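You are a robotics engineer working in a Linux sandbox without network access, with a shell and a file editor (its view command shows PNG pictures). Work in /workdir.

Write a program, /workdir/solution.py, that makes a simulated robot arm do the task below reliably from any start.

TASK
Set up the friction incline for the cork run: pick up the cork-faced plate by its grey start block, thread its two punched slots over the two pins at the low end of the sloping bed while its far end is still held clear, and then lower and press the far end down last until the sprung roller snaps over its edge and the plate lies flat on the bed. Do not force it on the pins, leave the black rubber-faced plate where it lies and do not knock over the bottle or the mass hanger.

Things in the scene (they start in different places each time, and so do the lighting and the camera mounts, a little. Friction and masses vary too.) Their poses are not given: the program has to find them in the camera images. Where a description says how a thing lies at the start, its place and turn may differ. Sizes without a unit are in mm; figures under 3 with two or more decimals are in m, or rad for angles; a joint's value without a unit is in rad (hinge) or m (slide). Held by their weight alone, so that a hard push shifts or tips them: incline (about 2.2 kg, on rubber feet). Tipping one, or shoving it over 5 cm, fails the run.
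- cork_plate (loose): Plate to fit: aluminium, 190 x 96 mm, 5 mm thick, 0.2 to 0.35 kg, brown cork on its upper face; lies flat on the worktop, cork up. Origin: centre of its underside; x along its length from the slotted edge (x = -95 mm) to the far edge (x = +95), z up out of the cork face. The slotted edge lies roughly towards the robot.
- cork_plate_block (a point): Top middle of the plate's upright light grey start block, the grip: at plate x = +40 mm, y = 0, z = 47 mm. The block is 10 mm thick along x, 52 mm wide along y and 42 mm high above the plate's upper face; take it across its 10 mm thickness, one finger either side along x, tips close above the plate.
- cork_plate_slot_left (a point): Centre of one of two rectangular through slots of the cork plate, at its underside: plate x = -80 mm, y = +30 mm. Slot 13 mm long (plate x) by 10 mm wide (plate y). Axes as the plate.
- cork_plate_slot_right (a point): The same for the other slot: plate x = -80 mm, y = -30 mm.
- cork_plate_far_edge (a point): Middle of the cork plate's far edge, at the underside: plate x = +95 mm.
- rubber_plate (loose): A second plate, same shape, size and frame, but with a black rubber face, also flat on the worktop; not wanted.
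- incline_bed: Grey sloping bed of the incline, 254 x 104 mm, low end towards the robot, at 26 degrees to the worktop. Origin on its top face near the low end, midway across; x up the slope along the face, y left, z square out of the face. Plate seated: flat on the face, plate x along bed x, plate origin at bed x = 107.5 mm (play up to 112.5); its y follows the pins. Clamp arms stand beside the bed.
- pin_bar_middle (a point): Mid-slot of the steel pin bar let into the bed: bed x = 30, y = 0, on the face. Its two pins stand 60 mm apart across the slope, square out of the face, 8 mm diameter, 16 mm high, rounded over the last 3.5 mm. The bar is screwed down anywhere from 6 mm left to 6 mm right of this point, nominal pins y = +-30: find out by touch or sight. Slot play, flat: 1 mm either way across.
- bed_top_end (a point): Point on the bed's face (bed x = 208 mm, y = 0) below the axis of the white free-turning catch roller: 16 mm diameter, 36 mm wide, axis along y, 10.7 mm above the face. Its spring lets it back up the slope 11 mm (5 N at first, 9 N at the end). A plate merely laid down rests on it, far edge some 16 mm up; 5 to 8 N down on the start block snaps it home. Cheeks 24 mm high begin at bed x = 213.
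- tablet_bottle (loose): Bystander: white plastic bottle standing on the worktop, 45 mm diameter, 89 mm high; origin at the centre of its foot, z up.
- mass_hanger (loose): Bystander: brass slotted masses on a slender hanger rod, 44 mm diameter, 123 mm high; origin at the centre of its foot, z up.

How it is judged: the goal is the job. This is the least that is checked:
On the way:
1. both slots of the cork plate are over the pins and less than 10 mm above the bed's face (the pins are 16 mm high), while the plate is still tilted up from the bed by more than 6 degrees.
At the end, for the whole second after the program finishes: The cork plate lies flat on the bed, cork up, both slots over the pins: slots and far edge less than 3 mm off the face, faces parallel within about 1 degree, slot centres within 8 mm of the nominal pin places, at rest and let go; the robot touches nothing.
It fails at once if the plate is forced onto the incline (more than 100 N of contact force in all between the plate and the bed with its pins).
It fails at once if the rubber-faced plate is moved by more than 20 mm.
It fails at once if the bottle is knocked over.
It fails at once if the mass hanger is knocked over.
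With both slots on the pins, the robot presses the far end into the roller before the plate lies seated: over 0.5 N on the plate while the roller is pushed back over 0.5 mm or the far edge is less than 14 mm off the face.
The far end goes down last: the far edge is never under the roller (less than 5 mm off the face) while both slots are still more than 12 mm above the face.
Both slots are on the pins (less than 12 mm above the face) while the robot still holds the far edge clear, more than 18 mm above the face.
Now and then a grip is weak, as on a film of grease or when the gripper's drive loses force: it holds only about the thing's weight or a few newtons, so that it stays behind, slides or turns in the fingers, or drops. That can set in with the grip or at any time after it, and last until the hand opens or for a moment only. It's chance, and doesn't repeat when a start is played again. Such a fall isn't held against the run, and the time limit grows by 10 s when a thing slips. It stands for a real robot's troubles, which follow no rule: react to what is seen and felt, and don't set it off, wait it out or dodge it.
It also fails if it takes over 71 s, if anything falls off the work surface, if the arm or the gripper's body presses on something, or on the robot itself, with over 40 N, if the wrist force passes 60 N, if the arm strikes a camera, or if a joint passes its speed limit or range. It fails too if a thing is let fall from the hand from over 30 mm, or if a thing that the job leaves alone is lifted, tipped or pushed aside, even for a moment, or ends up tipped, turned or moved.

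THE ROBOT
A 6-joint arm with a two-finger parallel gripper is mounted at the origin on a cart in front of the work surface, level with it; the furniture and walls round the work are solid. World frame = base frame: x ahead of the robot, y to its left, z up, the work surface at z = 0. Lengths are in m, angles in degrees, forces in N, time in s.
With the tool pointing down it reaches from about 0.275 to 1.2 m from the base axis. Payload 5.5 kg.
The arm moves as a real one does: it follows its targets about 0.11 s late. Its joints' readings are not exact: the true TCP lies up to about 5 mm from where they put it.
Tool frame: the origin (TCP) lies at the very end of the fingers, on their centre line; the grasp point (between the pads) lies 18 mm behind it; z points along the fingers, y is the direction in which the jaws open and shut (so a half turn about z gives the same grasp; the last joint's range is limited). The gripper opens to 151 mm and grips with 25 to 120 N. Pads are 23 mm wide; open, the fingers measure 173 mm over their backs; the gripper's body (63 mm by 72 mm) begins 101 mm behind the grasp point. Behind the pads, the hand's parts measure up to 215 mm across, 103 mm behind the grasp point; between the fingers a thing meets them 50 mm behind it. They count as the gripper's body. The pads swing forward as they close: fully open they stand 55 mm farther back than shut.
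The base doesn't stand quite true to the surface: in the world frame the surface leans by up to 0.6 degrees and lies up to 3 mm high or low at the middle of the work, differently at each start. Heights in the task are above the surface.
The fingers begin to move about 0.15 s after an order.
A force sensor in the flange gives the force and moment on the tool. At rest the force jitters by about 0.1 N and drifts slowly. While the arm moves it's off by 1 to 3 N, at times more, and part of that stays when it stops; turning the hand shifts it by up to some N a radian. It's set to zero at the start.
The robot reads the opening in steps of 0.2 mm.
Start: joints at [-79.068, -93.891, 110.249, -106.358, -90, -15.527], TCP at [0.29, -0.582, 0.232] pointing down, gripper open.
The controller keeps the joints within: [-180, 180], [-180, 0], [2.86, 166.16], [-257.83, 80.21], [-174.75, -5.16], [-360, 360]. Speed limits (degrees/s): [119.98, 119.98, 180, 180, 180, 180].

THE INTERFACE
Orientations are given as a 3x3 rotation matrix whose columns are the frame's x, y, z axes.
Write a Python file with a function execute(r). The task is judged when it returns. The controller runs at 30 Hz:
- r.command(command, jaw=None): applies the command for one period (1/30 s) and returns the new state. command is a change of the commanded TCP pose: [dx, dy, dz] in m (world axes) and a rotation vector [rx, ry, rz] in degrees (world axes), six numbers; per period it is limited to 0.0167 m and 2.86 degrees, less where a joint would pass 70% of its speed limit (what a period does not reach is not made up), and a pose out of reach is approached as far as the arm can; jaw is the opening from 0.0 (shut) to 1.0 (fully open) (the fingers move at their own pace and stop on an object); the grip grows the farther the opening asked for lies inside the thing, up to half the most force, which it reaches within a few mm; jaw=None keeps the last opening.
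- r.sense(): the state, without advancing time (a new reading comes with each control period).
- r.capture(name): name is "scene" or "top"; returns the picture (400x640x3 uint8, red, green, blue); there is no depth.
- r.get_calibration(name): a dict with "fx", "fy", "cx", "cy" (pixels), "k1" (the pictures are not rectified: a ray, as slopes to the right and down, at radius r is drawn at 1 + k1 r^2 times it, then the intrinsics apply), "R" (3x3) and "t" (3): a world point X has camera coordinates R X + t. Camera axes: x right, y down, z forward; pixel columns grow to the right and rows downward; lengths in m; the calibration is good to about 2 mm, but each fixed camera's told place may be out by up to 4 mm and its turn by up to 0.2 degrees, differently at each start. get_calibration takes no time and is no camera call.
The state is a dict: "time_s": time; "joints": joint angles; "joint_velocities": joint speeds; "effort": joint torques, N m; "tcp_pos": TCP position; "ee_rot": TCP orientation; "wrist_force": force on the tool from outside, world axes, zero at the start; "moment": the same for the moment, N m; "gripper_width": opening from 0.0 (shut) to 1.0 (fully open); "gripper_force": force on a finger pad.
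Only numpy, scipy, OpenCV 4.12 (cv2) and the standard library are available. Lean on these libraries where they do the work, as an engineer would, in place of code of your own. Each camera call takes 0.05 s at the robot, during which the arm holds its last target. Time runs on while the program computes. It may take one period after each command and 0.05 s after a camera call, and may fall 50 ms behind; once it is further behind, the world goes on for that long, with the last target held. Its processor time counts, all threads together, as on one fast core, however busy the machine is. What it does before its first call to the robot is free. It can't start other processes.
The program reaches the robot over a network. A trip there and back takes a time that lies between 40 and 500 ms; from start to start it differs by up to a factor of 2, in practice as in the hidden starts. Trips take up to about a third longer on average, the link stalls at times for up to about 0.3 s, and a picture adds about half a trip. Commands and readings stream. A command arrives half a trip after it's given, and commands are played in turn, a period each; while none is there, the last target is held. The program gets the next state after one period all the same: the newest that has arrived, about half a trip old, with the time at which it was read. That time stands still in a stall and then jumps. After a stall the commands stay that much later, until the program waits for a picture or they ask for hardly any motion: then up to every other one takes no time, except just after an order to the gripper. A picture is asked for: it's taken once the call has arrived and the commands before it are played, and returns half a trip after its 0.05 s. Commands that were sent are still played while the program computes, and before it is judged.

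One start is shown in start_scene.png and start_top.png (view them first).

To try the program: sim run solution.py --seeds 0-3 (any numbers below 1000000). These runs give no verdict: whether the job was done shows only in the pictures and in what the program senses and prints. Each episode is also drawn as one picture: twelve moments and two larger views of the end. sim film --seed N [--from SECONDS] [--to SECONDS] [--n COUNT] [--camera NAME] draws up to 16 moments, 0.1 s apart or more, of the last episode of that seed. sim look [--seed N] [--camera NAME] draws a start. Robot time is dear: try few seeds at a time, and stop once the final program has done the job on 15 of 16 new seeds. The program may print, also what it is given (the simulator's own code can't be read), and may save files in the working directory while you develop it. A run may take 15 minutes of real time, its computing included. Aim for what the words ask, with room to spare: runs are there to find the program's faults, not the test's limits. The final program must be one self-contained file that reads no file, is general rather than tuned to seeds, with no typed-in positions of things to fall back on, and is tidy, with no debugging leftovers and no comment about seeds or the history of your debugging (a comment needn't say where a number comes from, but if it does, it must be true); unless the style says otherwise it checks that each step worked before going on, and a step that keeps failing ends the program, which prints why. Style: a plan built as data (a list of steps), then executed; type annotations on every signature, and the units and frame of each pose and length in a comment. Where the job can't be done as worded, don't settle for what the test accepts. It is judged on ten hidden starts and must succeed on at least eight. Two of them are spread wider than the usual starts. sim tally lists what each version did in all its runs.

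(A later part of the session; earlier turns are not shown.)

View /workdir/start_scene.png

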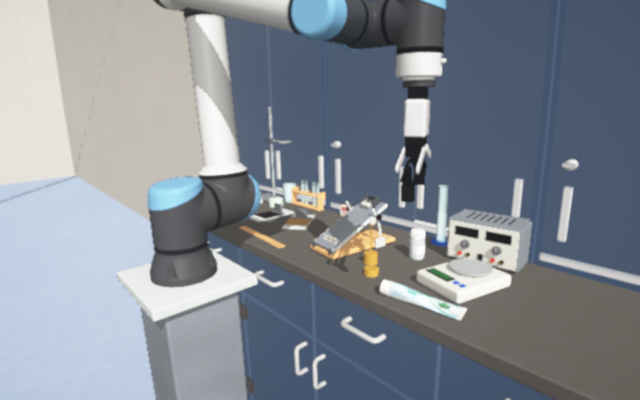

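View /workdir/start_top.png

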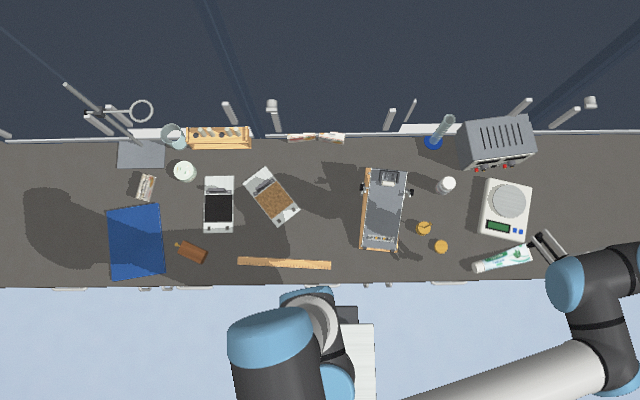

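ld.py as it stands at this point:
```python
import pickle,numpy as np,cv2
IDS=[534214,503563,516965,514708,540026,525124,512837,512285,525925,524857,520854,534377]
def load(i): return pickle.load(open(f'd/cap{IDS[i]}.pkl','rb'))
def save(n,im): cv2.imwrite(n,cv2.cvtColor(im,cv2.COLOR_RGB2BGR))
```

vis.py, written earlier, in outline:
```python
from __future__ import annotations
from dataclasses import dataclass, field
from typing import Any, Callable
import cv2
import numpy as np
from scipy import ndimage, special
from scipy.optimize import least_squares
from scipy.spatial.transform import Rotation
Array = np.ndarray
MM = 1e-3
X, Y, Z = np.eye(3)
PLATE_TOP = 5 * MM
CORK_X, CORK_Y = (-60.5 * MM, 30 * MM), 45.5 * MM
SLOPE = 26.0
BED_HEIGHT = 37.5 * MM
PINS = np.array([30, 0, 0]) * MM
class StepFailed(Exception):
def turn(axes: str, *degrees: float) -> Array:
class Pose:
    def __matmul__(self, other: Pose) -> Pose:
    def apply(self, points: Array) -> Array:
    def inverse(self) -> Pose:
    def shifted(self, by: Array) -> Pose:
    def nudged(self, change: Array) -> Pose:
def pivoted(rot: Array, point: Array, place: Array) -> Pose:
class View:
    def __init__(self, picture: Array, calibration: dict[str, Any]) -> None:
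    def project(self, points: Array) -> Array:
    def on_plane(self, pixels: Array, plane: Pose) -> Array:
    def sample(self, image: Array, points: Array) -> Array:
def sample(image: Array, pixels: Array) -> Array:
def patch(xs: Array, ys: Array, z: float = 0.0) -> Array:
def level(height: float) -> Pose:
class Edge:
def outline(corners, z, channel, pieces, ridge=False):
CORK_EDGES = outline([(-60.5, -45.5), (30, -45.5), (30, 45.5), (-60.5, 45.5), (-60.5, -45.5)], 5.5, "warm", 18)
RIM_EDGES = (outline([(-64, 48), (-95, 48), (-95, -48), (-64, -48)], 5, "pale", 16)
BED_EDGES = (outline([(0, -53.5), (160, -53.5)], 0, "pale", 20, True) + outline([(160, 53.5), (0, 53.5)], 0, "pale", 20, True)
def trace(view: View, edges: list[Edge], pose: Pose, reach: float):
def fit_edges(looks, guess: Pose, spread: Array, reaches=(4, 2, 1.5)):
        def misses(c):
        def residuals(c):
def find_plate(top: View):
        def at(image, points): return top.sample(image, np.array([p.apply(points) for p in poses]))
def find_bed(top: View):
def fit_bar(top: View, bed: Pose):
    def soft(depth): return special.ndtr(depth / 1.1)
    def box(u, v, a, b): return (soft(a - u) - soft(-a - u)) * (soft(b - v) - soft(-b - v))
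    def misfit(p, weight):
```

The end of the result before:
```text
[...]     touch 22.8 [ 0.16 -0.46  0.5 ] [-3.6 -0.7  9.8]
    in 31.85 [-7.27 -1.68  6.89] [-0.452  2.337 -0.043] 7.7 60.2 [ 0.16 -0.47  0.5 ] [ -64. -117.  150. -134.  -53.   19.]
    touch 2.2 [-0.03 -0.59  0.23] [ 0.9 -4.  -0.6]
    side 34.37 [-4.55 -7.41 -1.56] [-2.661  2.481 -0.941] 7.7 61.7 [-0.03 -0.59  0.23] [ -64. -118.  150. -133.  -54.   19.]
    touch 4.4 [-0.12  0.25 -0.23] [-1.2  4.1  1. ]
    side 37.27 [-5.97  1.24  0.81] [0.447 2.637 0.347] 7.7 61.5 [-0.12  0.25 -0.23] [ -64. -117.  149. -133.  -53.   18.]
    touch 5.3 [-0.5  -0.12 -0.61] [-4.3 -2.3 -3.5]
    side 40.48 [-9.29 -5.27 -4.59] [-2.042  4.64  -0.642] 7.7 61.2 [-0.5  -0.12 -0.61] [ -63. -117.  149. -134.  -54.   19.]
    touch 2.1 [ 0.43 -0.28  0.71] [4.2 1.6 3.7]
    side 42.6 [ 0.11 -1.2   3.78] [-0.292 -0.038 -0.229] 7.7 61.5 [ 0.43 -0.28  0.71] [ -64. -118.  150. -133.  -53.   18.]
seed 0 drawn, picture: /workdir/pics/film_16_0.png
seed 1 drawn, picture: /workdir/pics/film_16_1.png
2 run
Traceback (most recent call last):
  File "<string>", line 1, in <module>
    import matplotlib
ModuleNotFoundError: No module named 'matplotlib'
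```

```bash
cd /workdir; cat > t2.py <<'E'
from ld import *
from vis import *
rows=[]
for i in (0,1):
    LOG,PICS,MARK,c,c2,pr,pp=pickle.load(open(f'd/e1_{IDS[i]}.pk','rb'))
    a=[];b=[]
    for n,t,s,R,p,eR,ep in PICS:
        if n=='t12up': continue
        e=Pose(eR,ep)
        for im,cc,l in((t,c,a),(s,c2,b)):
            v=View(im,cc); u=v.project(ep).astype(int); l.append(cv2.resize(im[u[1]-52:u[1]+52,u[0]-52:u[0]+52],None,fx=3,fy=3,interpolation=cv2.INTER_CUBIC))
    rows+=[np.hstack(a),np.hstack(b)]
    if i==0:
      for L in LOG:
        t=L['time_s']
        if 5.9<t<6.5 or 7.3<t<8.2 or 20.4<t<21.2 or 28<t<31.5: print(round(t,2),((L['tcp_pos']-L['gp'])*1e3).round(2),((L['tcp_pos']-pp)@pr*1e3).round(2),(L['wrist_force']@pr).round(2),round(L['gripper_width']*151,1),round(L['gripper_force'],1))
save('a.png',np.vstack(rows))
E
python3 t2.py
```

View /workdir/a.png

View /workdir/pics/film_16_1.png

```text
5.92 [-0.    0.    1.77] [-36.36 465.27 -27.14] [-0.97 -0.17  0.7 ] 40.1 0.0
5.95 [-0.   -0.    1.77] [-36.5  465.26 -27.44] [-0.88 -0.08  0.61] 40.1 0.0
5.98 [-0.    0.    1.77] [-36.65 465.27 -27.74] [-1.16  0.02  0.99] 40.1 0.0
6.02 [-0.    0.    1.77] [-36.8  465.27 -28.04] [-1.38  0.21  0.86] 40.1 0.0
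6.05 [-0.    0.    1.77] [-36.94 465.27 -28.34] [-1.35 -0.02  0.92] 40.1 0.0
6.08 [-0.    0.    1.77] [-37.09 465.27 -28.64] [-1.49  0.38  0.54] 40.1 0.0
6.12 [ 0.   -0.    1.77] [-37.23 465.26 -28.94] [-1.53  0.2   0.59] 40.1 0.0
6.15 [-0.    0.    1.77] [-37.38 465.27 -29.24] [-1.26  0.11  0.71] 40.1 0.0
6.18 [0.01 0.   1.78] [-37.51 465.27 -29.53] [-1.29  0.01  0.94] 40.1 0.0
6.22 [0.07 0.03 1.82] [-37.59 465.31 -29.81] [ 0.02 -0.76 10.45] 40.1 4.4
6.25 [0.29 0.07 1.73] [-37.44 465.39 -29.99] [ 1.17 -2.37 16.6 ] 40.1 7.7
6.28 [0.55 0.09 1.66] [-37.25 465.47 -30.16] [ 1.83 -2.82 20.74] 40.1 9.8
6.32 [0.81 0.11 1.58] [-37.06 465.55 -30.34] [ 3.3  -3.52 26.37] 40.1 12.6
6.35 [1.08 0.15 1.55] [-36.84 465.64 -30.48] [ 4.5  -3.28 29.34] 40.1 14.1
6.38 [1.28 0.17 1.54] [-36.68 465.71 -30.57] [ 4.7  -3.38 29.95] 40.1 14.5
6.42 [1.4  0.18 1.54] [-36.58 465.74 -30.62] [ 4.53 -3.36 30.11] 40.1 14.6
6.45 [1.45 0.19 1.54] [-36.53 465.76 -30.64] [ 4.59 -3.37 30.21] 40.1 14.6
6.48 [1.47 0.2  1.55] [-36.51 465.78 -30.65] [ 4.57 -3.39 30.17] 40.1 14.5
7.32 [ 0.07  0.01 -0.03] [-36.42 465.29 -27.44] [-1.32  0.01  0.34] 40.1 0.0
7.35 [ 0.04  0.01 -0.  ] [-36.44 465.28 -27.4 ] [-1.18  0.2   0.43] 40.1 0.0
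7.38 [0.02 0.01 0.  ] [-36.45 465.28 -27.39] [-1.19 -0.16  0.31] 40.1 0.0
7.42 [0.02 0.01 0.01] [-36.45 465.28 -27.38] [-1.55 -0.01  0.25] 40.1 0.0
7.45 [0.01 0.   0.01] [-36.46 465.27 -27.38] [-1.19 -0.08  0.31] 40.1 0.0
7.48 [ 0.  0. -0.] [-36.47 465.27 -27.38] [-1.29  0.07  0.19] 40.1 0.0
7.52 [0. 0. 0.] [-36.47 465.27 -27.38] [-1.28 -0.08  0.24] 40.1 0.0
7.55 [ 0.01 -0.    0.01] [-36.46 465.27 -27.38] [-1.29 -0.03  0.42] 39.4 0.0
7.58 [ 0.  0. -0.] [-36.47 465.27 -27.38] [-1.22 -0.01  0.18] 35.0 0.0
7.62 [-0.  0.  0.] [-36.47 465.27 -27.38] [-1.3   0.04  0.32] 29.7 0.0
7.65 [0. 0. 0.] [-36.47 465.27 -27.38] [-1.24 -0.1   0.27] 24.3 0.0
7.68 [ 0.  0. -0.] [-36.47 465.27 -27.38] [-1.35 -0.06  0.27] 19.0 0.0
7.72 [-0.   -0.01 -0.  ] [-36.48 465.26 -27.38] [-4.22 -6.48  7.24] 13.7 2.9
7.75 [ 0.01 -0.01  0.02] [-36.45 465.26 -27.37] [ 1.07 -3.28 31.57] 8.9 36.1
7.78 [0.45 0.07 0.4 ] [-35.92 465.43 -27.21] [-0.14  0.43  4.7 ] 7.7 61.0
7.82 [0.42 0.07 0.38] [-35.95 465.43 -27.22] [0.48 0.21 5.64] 7.7 60.8
7.85 [0.43 0.07 0.37] [-35.95 465.43 -27.22] [ 0.43 -0.01  5.43] 7.7 60.8
7.88 [0.42 0.07 0.37] [-35.95 465.43 -27.22] [ 0.53 -0.2   5.52] 7.7 60.8
7.92 [0.42 0.07 0.37] [-35.95 465.43 -27.22] [0.4  0.28 5.51] 7.7 60.8
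7.95 [0.42 0.07 0.38] [-35.95 465.43 -27.22] [0.57 0.15 5.42] 7.7 60.8
7.98 [0.42 0.07 0.38] [-35.95 465.43 -27.22] [0.54 0.06 5.3 ] 7.7 60.8
8.02 [0.42 0.07 0.37] [-35.95 465.43 -27.22] [ 0.62 -0.02  5.59] 7.7 60.8
8.05 [0.42 0.07 0.38] [-35.95 465.43 -27.22] [0.48 0.26 5.35] 7.7 60.8
8.08 [0.43 0.07 0.38] [-35.95 465.43 -27.22] [0.61 0.09 5.37] 7.7 60.8
8.12 [0.42 0.07 0.38] [-35.95 465.42 -27.22] [0.46 0.12 5.55] 7.7 60.8
8.15 [0.42 0.07 0.38] [-35.95 465.43 -27.22] [0.55 0.26 5.56] 7.7 60.8
8.18 [0.42 0.07 0.38] [-35.95 465.43 -27.22] [ 0.59 -0.    5.46] 7.7 60.8
20.41 [-0.6   0.28  0.37] [143.51   0.15  36.91] [ 4.63 -1.57 -1.33] 7.7 59.8
20.44 [-0.6   0.29  0.37] [143.5    0.15  36.74] [ 4.95 -1.54 -1.52] 7.7 59.8
20.48 [-0.59  0.29  0.37] [143.51   0.15  36.58] [ 4.92 -1.69 -1.54] 7.7 59.8
20.51 [-0.6   0.29  0.37] [143.5    0.15  36.41] [ 4.84 -1.69 -1.72] 7.7 59.8
20.54 [-0.6   0.28  0.36] [143.5    0.15  36.24] [ 5.03 -1.74 -1.44] 7.7 59.8
20.57 [-0.6   0.29  0.37] [143.51   0.15  36.08] [ 5.09 -1.67 -1.36] 7.7 59.9
20.61 [-0.59  0.27  0.39] [1.4353e+02 1.4000e-01 3.5930e+01] [ 5.11 -1.54 -1.15] 7.7 59.9
20.64 [-0.58  0.27  0.41] [1.4354e+02 1.3000e-01 3.5770e+01] [ 5.2  -1.87 -1.1 ] 7.7 59.9
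20.68 [-0.57  0.26  0.43] [1.4356e+02 1.3000e-01 3.5610e+01] [ 5.13 -1.56 -0.88] 7.7 60.0
20.71 [-0.56  0.24  0.44] [1.4358e+02 1.2000e-01 3.5460e+01] [ 5.05 -1.38 -0.65] 7.7 60.0
20.74 [-0.55  0.23  0.47] [1.436e+02 1.100e-01 3.531e+01] [ 4.89 -1.6  -0.13] 7.7 60.0
20.77 [-0.54  0.23  0.49] [1.4362e+02 1.0000e-01 3.5150e+01] [ 5.09 -1.62  0.3 ] 7.7 60.1
20.81 [-0.52  0.21  0.52] [1.4365e+02 9.0000e-02 3.5010e+01] [ 4.98 -1.61  0.61] 7.7 60.1
20.84 [-0.52  0.2   0.54] [1.4367e+02 8.0000e-02 3.4850e+01] [ 5.41 -1.68  0.83] 7.7 60.2
20.88 [-0.5   0.19  0.56] [1.4369e+02 8.0000e-02 3.4700e+01] [ 5.47 -1.7   1.09] 7.7 60.2
20.91 [-0.49  0.18  0.59] [1.4372e+02 7.0000e-02 3.4560e+01] [ 5.2  -1.55  1.11] 7.7 60.2
20.94 [-0.48  0.16  0.61] [1.4374e+02 6.0000e-02 3.4400e+01] [ 5.25 -1.74  1.57] 7.7 60.3
20.98 [-0.4   0.14  0.49] [1.4376e+02 5.0000e-02 3.4250e+01] [ 5.5  -1.51  1.75] 7.7 60.4
21.01 [-0.31  0.11  0.37] [1.438e+02 4.000e-02 3.411e+01] [ 5.31 -1.35  2.34] 7.7 60.4
21.04 [-0.22  0.07  0.26] [1.4383e+02 2.0000e-02 3.3960e+01] [ 5.49 -1.49  2.81] 7.7 60.5
21.07 [-0.14  0.04  0.15] [1.4386e+02 1.0000e-02 3.3830e+01] [ 5.82 -1.33  2.9 ] 7.7 60.5
21.11 [-0.08  0.02  0.09] [143.88   0.    33.74] [ 5.93 -1.41  3.53] 7.7 60.5
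21.14 [-0.05  0.    0.05] [ 1.439e+02 -1.000e-02  3.369e+01] [ 5.69 -1.23  3.77] 7.7 60.5
21.18 [-0.03 -0.    0.03] [ 1.4391e+02 -1.0000e-02  3.3670e+01] [ 5.61 -1.33  3.84] 7.7 60.5
28.01 [-1.13  0.42  1.52] [113.85   0.16  50.52] [ 4.57 -1.81 -1.35] 7.7 59.9
28.04 [-1.13  0.42  1.52] [113.85   0.16  50.32] [ 4.88 -1.72 -1.19] 7.7 59.9
28.07 [-1.13  0.42  1.52] [113.85   0.17  50.12] [ 4.83 -1.65 -1.01] 7.7 59.9
28.11 [-1.13  0.42  1.52] [113.85   0.17  49.92] [ 4.62 -1.66 -1.47] 7.7 59.9
28.14 [-1.13  0.42  1.52] [113.85   0.16  49.72] [ 4.65 -1.36 -1.64] 7.7 59.9
28.18 [-1.13  0.42  1.52] [113.85   0.17  49.52] [ 4.63 -1.59 -1.49] 7.7 59.9
28.21 [-1.13  0.42  1.52] [113.85   0.16  49.32] [ 4.49 -1.33 -1.46] 7.7 59.9
28.24 [-1.13  0.42  1.51] [113.85   0.16  49.11] [ 4.43 -1.76 -1.58] 7.7 59.9
28.27 [-1.13  0.42  1.52] [113.85   0.17  48.92] [ 4.42 -1.73 -1.43] 7.7 59.9
28.31 [-1.13  0.42  1.52] [113.85   0.17  48.72] [ 4.58 -1.66 -1.4 ] 7.7 59.9
28.34 [-1.13  0.42  1.51] [113.84   0.17  48.51] [ 4.72 -1.45 -1.28] 7.7 59.9
28.38 [-1.13  0.42  1.52] [113.85   0.16  48.32] [ 5.1  -1.58 -1.38] 7.7 59.9
28.41 [-1.13  0.42  1.52] [113.85   0.17  48.12] [ 4.87 -1.73 -1.28] 7.7 59.9
28.42 [-1.2   0.43  1.65] [113.85   0.16  48.07] [ 4.64 -1.58 -1.02] 7.7 59.9
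28.42 [-1.28  0.45  1.83] [113.85   0.16  48.07] [ 4.64 -1.58 -1.02] 7.7 59.9
28.42 [-1.37  0.47  2.01] [113.85   0.16  48.07] [ 4.64 -1.58 -1.02] 7.7 59.9
28.42 [-1.45  0.49  2.19] [113.85   0.16  48.07] [ 4.64 -1.58 -1.02] 7.7 59.9
28.42 [-1.54  0.51  2.37] [113.85   0.16  48.07] [ 4.64 -1.58 -1.02] 7.7 59.9
28.42 [-1.62  0.53  2.55] [113.85   0.16  48.07] [ 4.64 -1.58 -1.02] 7.7 59.9
28.42 [-1.71  0.54  2.73] [113.85   0.16  48.07] [ 4.64 -1.58 -1.02] 7.7 59.9
28.68 [-1.13  0.36  1.57] [1.1388e+02 1.0000e-01 4.6550e+01] [ 5.04 -2.32 -1.21] 7.7 59.9
28.71 [-1.13  0.33  1.59] [1.139e+02 7.000e-02 4.637e+01] [ 4.83 -2.13 -1.41] 7.7 59.9
28.74 [-1.15  0.33  1.63] [1.1389e+02 7.0000e-02 4.6220e+01] [ 4.7  -2.31 -1.26] 7.7 59.9
28.77 [-1.19  0.33  1.74] [1.1391e+02 7.0000e-02 4.6140e+01] [ 4.63 -2.06 -1.15] 7.7 59.9
28.81 [-1.22  0.33  1.81] [1.1392e+02 6.0000e-02 4.6010e+01] [ 4.84 -2.2  -1.07] 7.7 59.9
28.84 [-1.23  0.33  1.84] [1.1391e+02 5.0000e-02 4.5840e+01] [ 4.56 -2.22 -1.33] 7.7 59.9
28.88 [-1.24  0.33  1.82] [1.139e+02 5.000e-02 4.563e+01] [ 4.42 -2.51 -1.18] 7.7 60.0
28.91 [-1.25  0.33  1.82] [1.1389e+02 5.0000e-02 4.5430e+01] [ 4.63 -2.42 -1.12] 7.7 60.0
28.94 [-1.26  0.33  1.84] [1.139e+02 5.000e-02 4.525e+01] [ 4.98 -2.35 -1.  ] 7.7 60.0
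28.98 [-1.25  0.33  1.85] [1.139e+02 5.000e-02 4.506e+01] [ 4.81 -2.2  -1.19] 7.7 60.0
29.01 [-1.25  0.33  1.86] [1.1391e+02 5.0000e-02 4.4870e+01] [ 4.96 -2.39 -1.13] 7.7 60.0
29.04 [-1.26  0.32  1.87] [1.1391e+02 4.0000e-02 4.4680e+01] [ 4.69 -2.52 -1.2 ] 7.7 60.0
29.07 [-1.26  0.33  1.87] [1.1391e+02 5.0000e-02 4.4480e+01] [ 4.99 -2.7  -1.33] 7.7 60.0
29.11 [-1.26  0.32  1.87] [1.1391e+02 4.0000e-02 4.4280e+01] [ 4.79 -2.76 -0.98] 7.7 60.0
29.14 [-1.26  0.32  1.88] [1.1391e+02 4.0000e-02 4.4080e+01] [ 5.05 -2.85 -1.19] 7.7 60.0
29.18 [-1.26  0.32  1.87] [1.1391e+02 4.0000e-02 4.3880e+01] [ 4.84 -2.92 -1.2 ] 7.7 60.0
29.21 [-1.26  0.33  1.86] [1.139e+02 4.000e-02 4.368e+01] [ 4.73 -2.94 -1.28] 7.7 60.0
29.24 [-1.26  0.32  1.88] [1.1391e+02 4.0000e-02 4.3480e+01] [ 4.64 -2.95 -1.28] 7.7 60.0
29.27 [-1.26  0.32  1.87] [1.1391e+02 4.0000e-02 4.3280e+01] [ 4.74 -2.81 -1.27] 7.7 60.0
29.31 [-1.26  0.32  1.88] [1.1391e+02 4.0000e-02 4.3080e+01] [ 4.61 -2.75 -0.92] 7.7 60.0
29.34 [-1.26  0.32  1.87] [1.1391e+02 4.0000e-02 4.2880e+01] [ 4.77 -2.53 -0.97] 7.7 60.0
29.38 [-1.26  0.32  1.87] [1.1391e+02 4.0000e-02 4.2680e+01] [ 4.56 -2.82 -1.12] 7.7 60.0
29.41 [-1.25  0.32  1.88] [1.1392e+02 4.0000e-02 4.2490e+01] [ 4.76 -2.99 -0.93] 7.7 60.0
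29.44 [-1.26  0.31  1.88] [1.1392e+02 3.0000e-02 4.2290e+01] [ 4.62 -2.7  -1.27] 7.7 60.0
29.48 [-1.26  0.31  1.88] [1.1392e+02 3.0000e-02 4.2090e+01] [ 4.83 -2.63 -1.41] 7.7 60.0
29.51 [-1.26  0.31  1.88] [1.1391e+02 3.0000e-02 4.1890e+01] [ 4.4  -2.56 -1.21] 7.7 60.0
29.54 [-1.26  0.31  1.88] [1.1392e+02 3.0000e-02 4.1690e+01] [ 4.35 -2.43 -1.17] 7.7 60.0
29.57 [-1.26  0.31  1.89] [1.1392e+02 3.0000e-02 4.1490e+01] [ 4.31 -2.74 -1.13] 7.7 60.0
29.61 [-1.26  0.31  1.89] [1.1392e+02 3.0000e-02 4.1290e+01] [ 4.37 -2.45 -1.42] 7.7 60.0
29.64 [-1.26  0.3   1.89] [1.1392e+02 2.0000e-02 4.1100e+01] [ 4.5  -2.63 -1.57] 7.7 60.0
29.68 [-1.26  0.31  1.88] [1.1392e+02 3.0000e-02 4.0890e+01] [ 4.49 -2.77 -1.38] 7.7 60.0
29.71 [-1.26  0.3   1.89] [1.1392e+02 2.0000e-02 4.0690e+01] [ 4.72 -2.67 -1.53] 7.7 60.0
29.74 [-1.26  0.3   1.89] [1.1392e+02 2.0000e-02 4.0490e+01] [ 4.88 -2.4  -1.36] 7.7 60.0
29.77 [-1.26  0.3   1.89] [1.1392e+02 2.0000e-02 4.0290e+01] [ 4.5  -2.44 -1.04] 7.7 60.0
29.81 [-1.26  0.31  1.88] [1.1392e+02 3.0000e-02 4.0090e+01] [ 4.62 -2.25 -1.04] 7.7 60.0
29.84 [-1.26  0.3   1.89] [1.1392e+02 2.0000e-02 3.9890e+01] [ 4.72 -2.74 -1.17] 7.7 60.0
29.88 [-1.26  0.3   1.89] [1.1393e+02 2.0000e-02 3.9700e+01] [ 4.56 -2.34 -1.18] 7.7 60.0
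29.91 [-1.25  0.3   1.9 ] [1.1393e+02 2.0000e-02 3.9500e+01] [ 4.53 -2.45 -1.45] 7.7 60.0
29.94 [-1.26  0.3   1.89] [1.1392e+02 2.0000e-02 3.9290e+01] [ 4.59 -2.53 -1.26] 7.7 60.0
29.98 [-1.26  0.29  1.89] [1.1393e+02 1.0000e-02 3.9100e+01] [ 4.65 -2.32 -1.07] 7.7 60.0
30.01 [-1.26  0.3   1.89] [1.1393e+02 2.0000e-02 3.8900e+01] [ 4.76 -2.66 -1.19] 7.7 60.0
30.04 [-1.26  0.3   1.9 ] [1.1393e+02 2.0000e-02 3.8700e+01] [ 4.73 -3.01 -1.05] 7.7 60.0
30.07 [-1.26  0.3   1.89] [1.1392e+02 2.0000e-02 3.8500e+01] [ 4.93 -2.89 -1.09] 7.7 60.0
30.11 [-1.25  0.3   1.9 ] [1.1393e+02 2.0000e-02 3.8300e+01] [ 4.71 -3.11 -1.05] 7.7 60.0
30.14 [-1.26  0.3   1.9 ] [1.1393e+02 2.0000e-02 3.8100e+01] [ 4.85 -2.8  -0.78] 7.7 60.0
30.15 [-1.32  0.31  2.03] [1.1392e+02 1.0000e-02 3.8050e+01] [ 4.71 -2.97 -0.8 ] 7.7 60.0
30.15 [-1.41  0.33  2.21] [1.1392e+02 1.0000e-02 3.8050e+01] [ 4.71 -2.97 -0.8 ] 7.7 60.0
30.15 [-1.49  0.34  2.39] [1.1392e+02 1.0000e-02 3.8050e+01] [ 4.71 -2.97 -0.8 ] 7.7 60.0
30.15 [-1.58  0.36  2.57] [1.1392e+02 1.0000e-02 3.8050e+01] [ 4.71 -2.97 -0.8 ] 7.7 60.0
30.15 [-1.67  0.38  2.75] [1.1392e+02 1.0000e-02 3.8050e+01] [ 4.71 -2.97 -0.8 ] 7.7 60.0
30.34 [-1.26  0.29  1.91] [1.1393e+02 1.0000e-02 3.6910e+01] [ 4.9  -2.81 -1.27] 7.7 60.0
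30.38 [-1.26  0.28  1.92] [113.94   0.    36.72] [ 4.9  -2.7  -1.42] 7.7 60.0
30.41 [-1.25  0.29  1.92] [1.1394e+02 1.0000e-02 3.6520e+01] [ 5.03 -2.93 -1.3 ] 7.7 60.0
30.44 [-1.26  0.29  1.93] [1.1394e+02 1.0000e-02 3.6330e+01] [ 5.07 -3.02 -1.18] 7.7 60.0
30.48 [-1.26  0.28  1.93] [113.94  -0.    36.13] [ 4.91 -2.92 -1.19] 7.7 60.0
30.51 [-1.24  0.27  1.95] [113.97  -0.    35.94] [ 4.99 -2.91 -0.83] 7.7 60.1
30.54 [-1.23  0.26  1.97] [ 1.1399e+02 -1.0000e-02  3.5750e+01] [ 5.32 -3.01 -0.35] 7.7 60.1
30.57 [-1.21  0.24  2.  ] [ 1.1402e+02 -2.0000e-02  3.5570e+01] [ 5.31 -3.34 -0.29] 7.7 60.1
30.61 [-1.2   0.23  2.01] [ 1.1404e+02 -3.0000e-02  3.5380e+01] [ 5.42 -3.04  0.09] 7.7 60.2
30.64 [-1.19  0.22  2.04] [ 1.1406e+02 -5.0000e-02  3.5190e+01] [ 5.25 -2.95  0.44] 7.7 60.2
30.68 [-1.18  0.21  2.06] [ 1.1409e+02 -5.0000e-02  3.5010e+01] [ 5.39 -3.02  0.84] 7.7 60.3
30.71 [-1.17  0.18  2.09] [ 1.1411e+02 -7.0000e-02  3.4830e+01] [ 5.37 -2.87  1.2 ] 7.7 60.3
30.74 [-1.16  0.17  2.11] [ 1.1413e+02 -8.0000e-02  3.4640e+01] [ 5.24 -2.62  1.73] 7.7 60.4
30.77 [-1.14  0.16  2.14] [ 1.1416e+02 -1.0000e-01  3.4460e+01] [ 5.53 -2.6   1.87] 7.7 60.5
30.81 [-1.13  0.14  2.17] [ 1.1419e+02 -1.1000e-01  3.4280e+01] [ 5.61 -2.78  2.6 ] 7.7 60.5
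30.84 [-1.11  0.12  2.21] [114.23  -0.12  34.11] [ 5.92 -2.67  2.82] 7.7 60.6
30.88 [-1.09  0.1   2.25] [114.26  -0.14  33.93] [ 5.87 -2.86  3.4 ] 7.7 60.6
30.91 [-0.99  0.06  2.11] [114.3   -0.15  33.75] [ 5.91 -2.94  4.1 ] 7.7 60.6
30.94 [-0.89  0.01  1.97] [114.34  -0.18  33.58] [ 5.97 -3.07  4.92] 7.7 60.6
30.98 [-0.78 -0.02  1.83] [114.38  -0.19  33.41] [ 5.88 -2.91  5.52] 7.7 60.5
31.01 [-0.67 -0.07  1.71] [114.43  -0.21  33.24] [ 6.18 -2.55  6.02] 7.7 60.3
31.04 [-0.56 -0.12  1.59] [114.49  -0.24  33.08] [ 6.18 -2.55  6.96] 7.7 60.1
31.07 [-0.45 -0.17  1.46] [114.53  -0.26  32.92] [ 6.16 -2.56  8.03] 7.7 60.2
31.11 [-0.33 -0.21  1.34] [114.59  -0.28  32.75] [ 6.28 -2.34  8.81] 7.7 60.3
31.14 [-0.22 -0.26  1.22] [114.65  -0.3   32.6 ] [ 6.53 -1.98  9.89] 7.7 60.4
31.18 [-0.11 -0.3   1.1 ] [114.7   -0.32  32.43] [ 6.6  -1.71 10.58] 7.7 60.5
31.21 [ 0.01 -0.35  0.98] [114.76  -0.34  32.27] [ 6.65 -1.81 11.55] 7.7 60.6
31.24 [ 0.11 -0.4   0.87] [114.82  -0.37  32.13] [ 6.8  -1.46 11.91] 7.7 60.7
31.27 [ 0.19 -0.43  0.79] [114.85  -0.38  32.02] [ 6.78 -1.4  12.32] 7.7 60.8
31.31 [ 0.23 -0.45  0.76] [114.88  -0.39  31.97] [ 6.96 -1.32 12.74] 7.7 60.9
31.34 [ 0.25 -0.46  0.74] [114.89  -0.39  31.94] [ 6.68 -1.54 13.2 ] 7.7 60.9
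31.38 [ 0.27 -0.47  0.73] [114.9   -0.4   31.93] [ 6.65 -1.48 12.96] 7.7 60.9
31.41 [ 0.27 -0.47  0.73] [114.91  -0.4   31.92] [ 6.69 -1.33 13.3 ] 7.7 60.9
31.44 [ 0.27 -0.46  0.72] [114.9   -0.39  31.92] [ 6.73 -1.43 13.21] 7.7 60.9
31.48 [ 0.27 -0.47  0.72] [114.9   -0.4   31.92] [ 6.72 -1.37 13.13] 7.7 60.9
```

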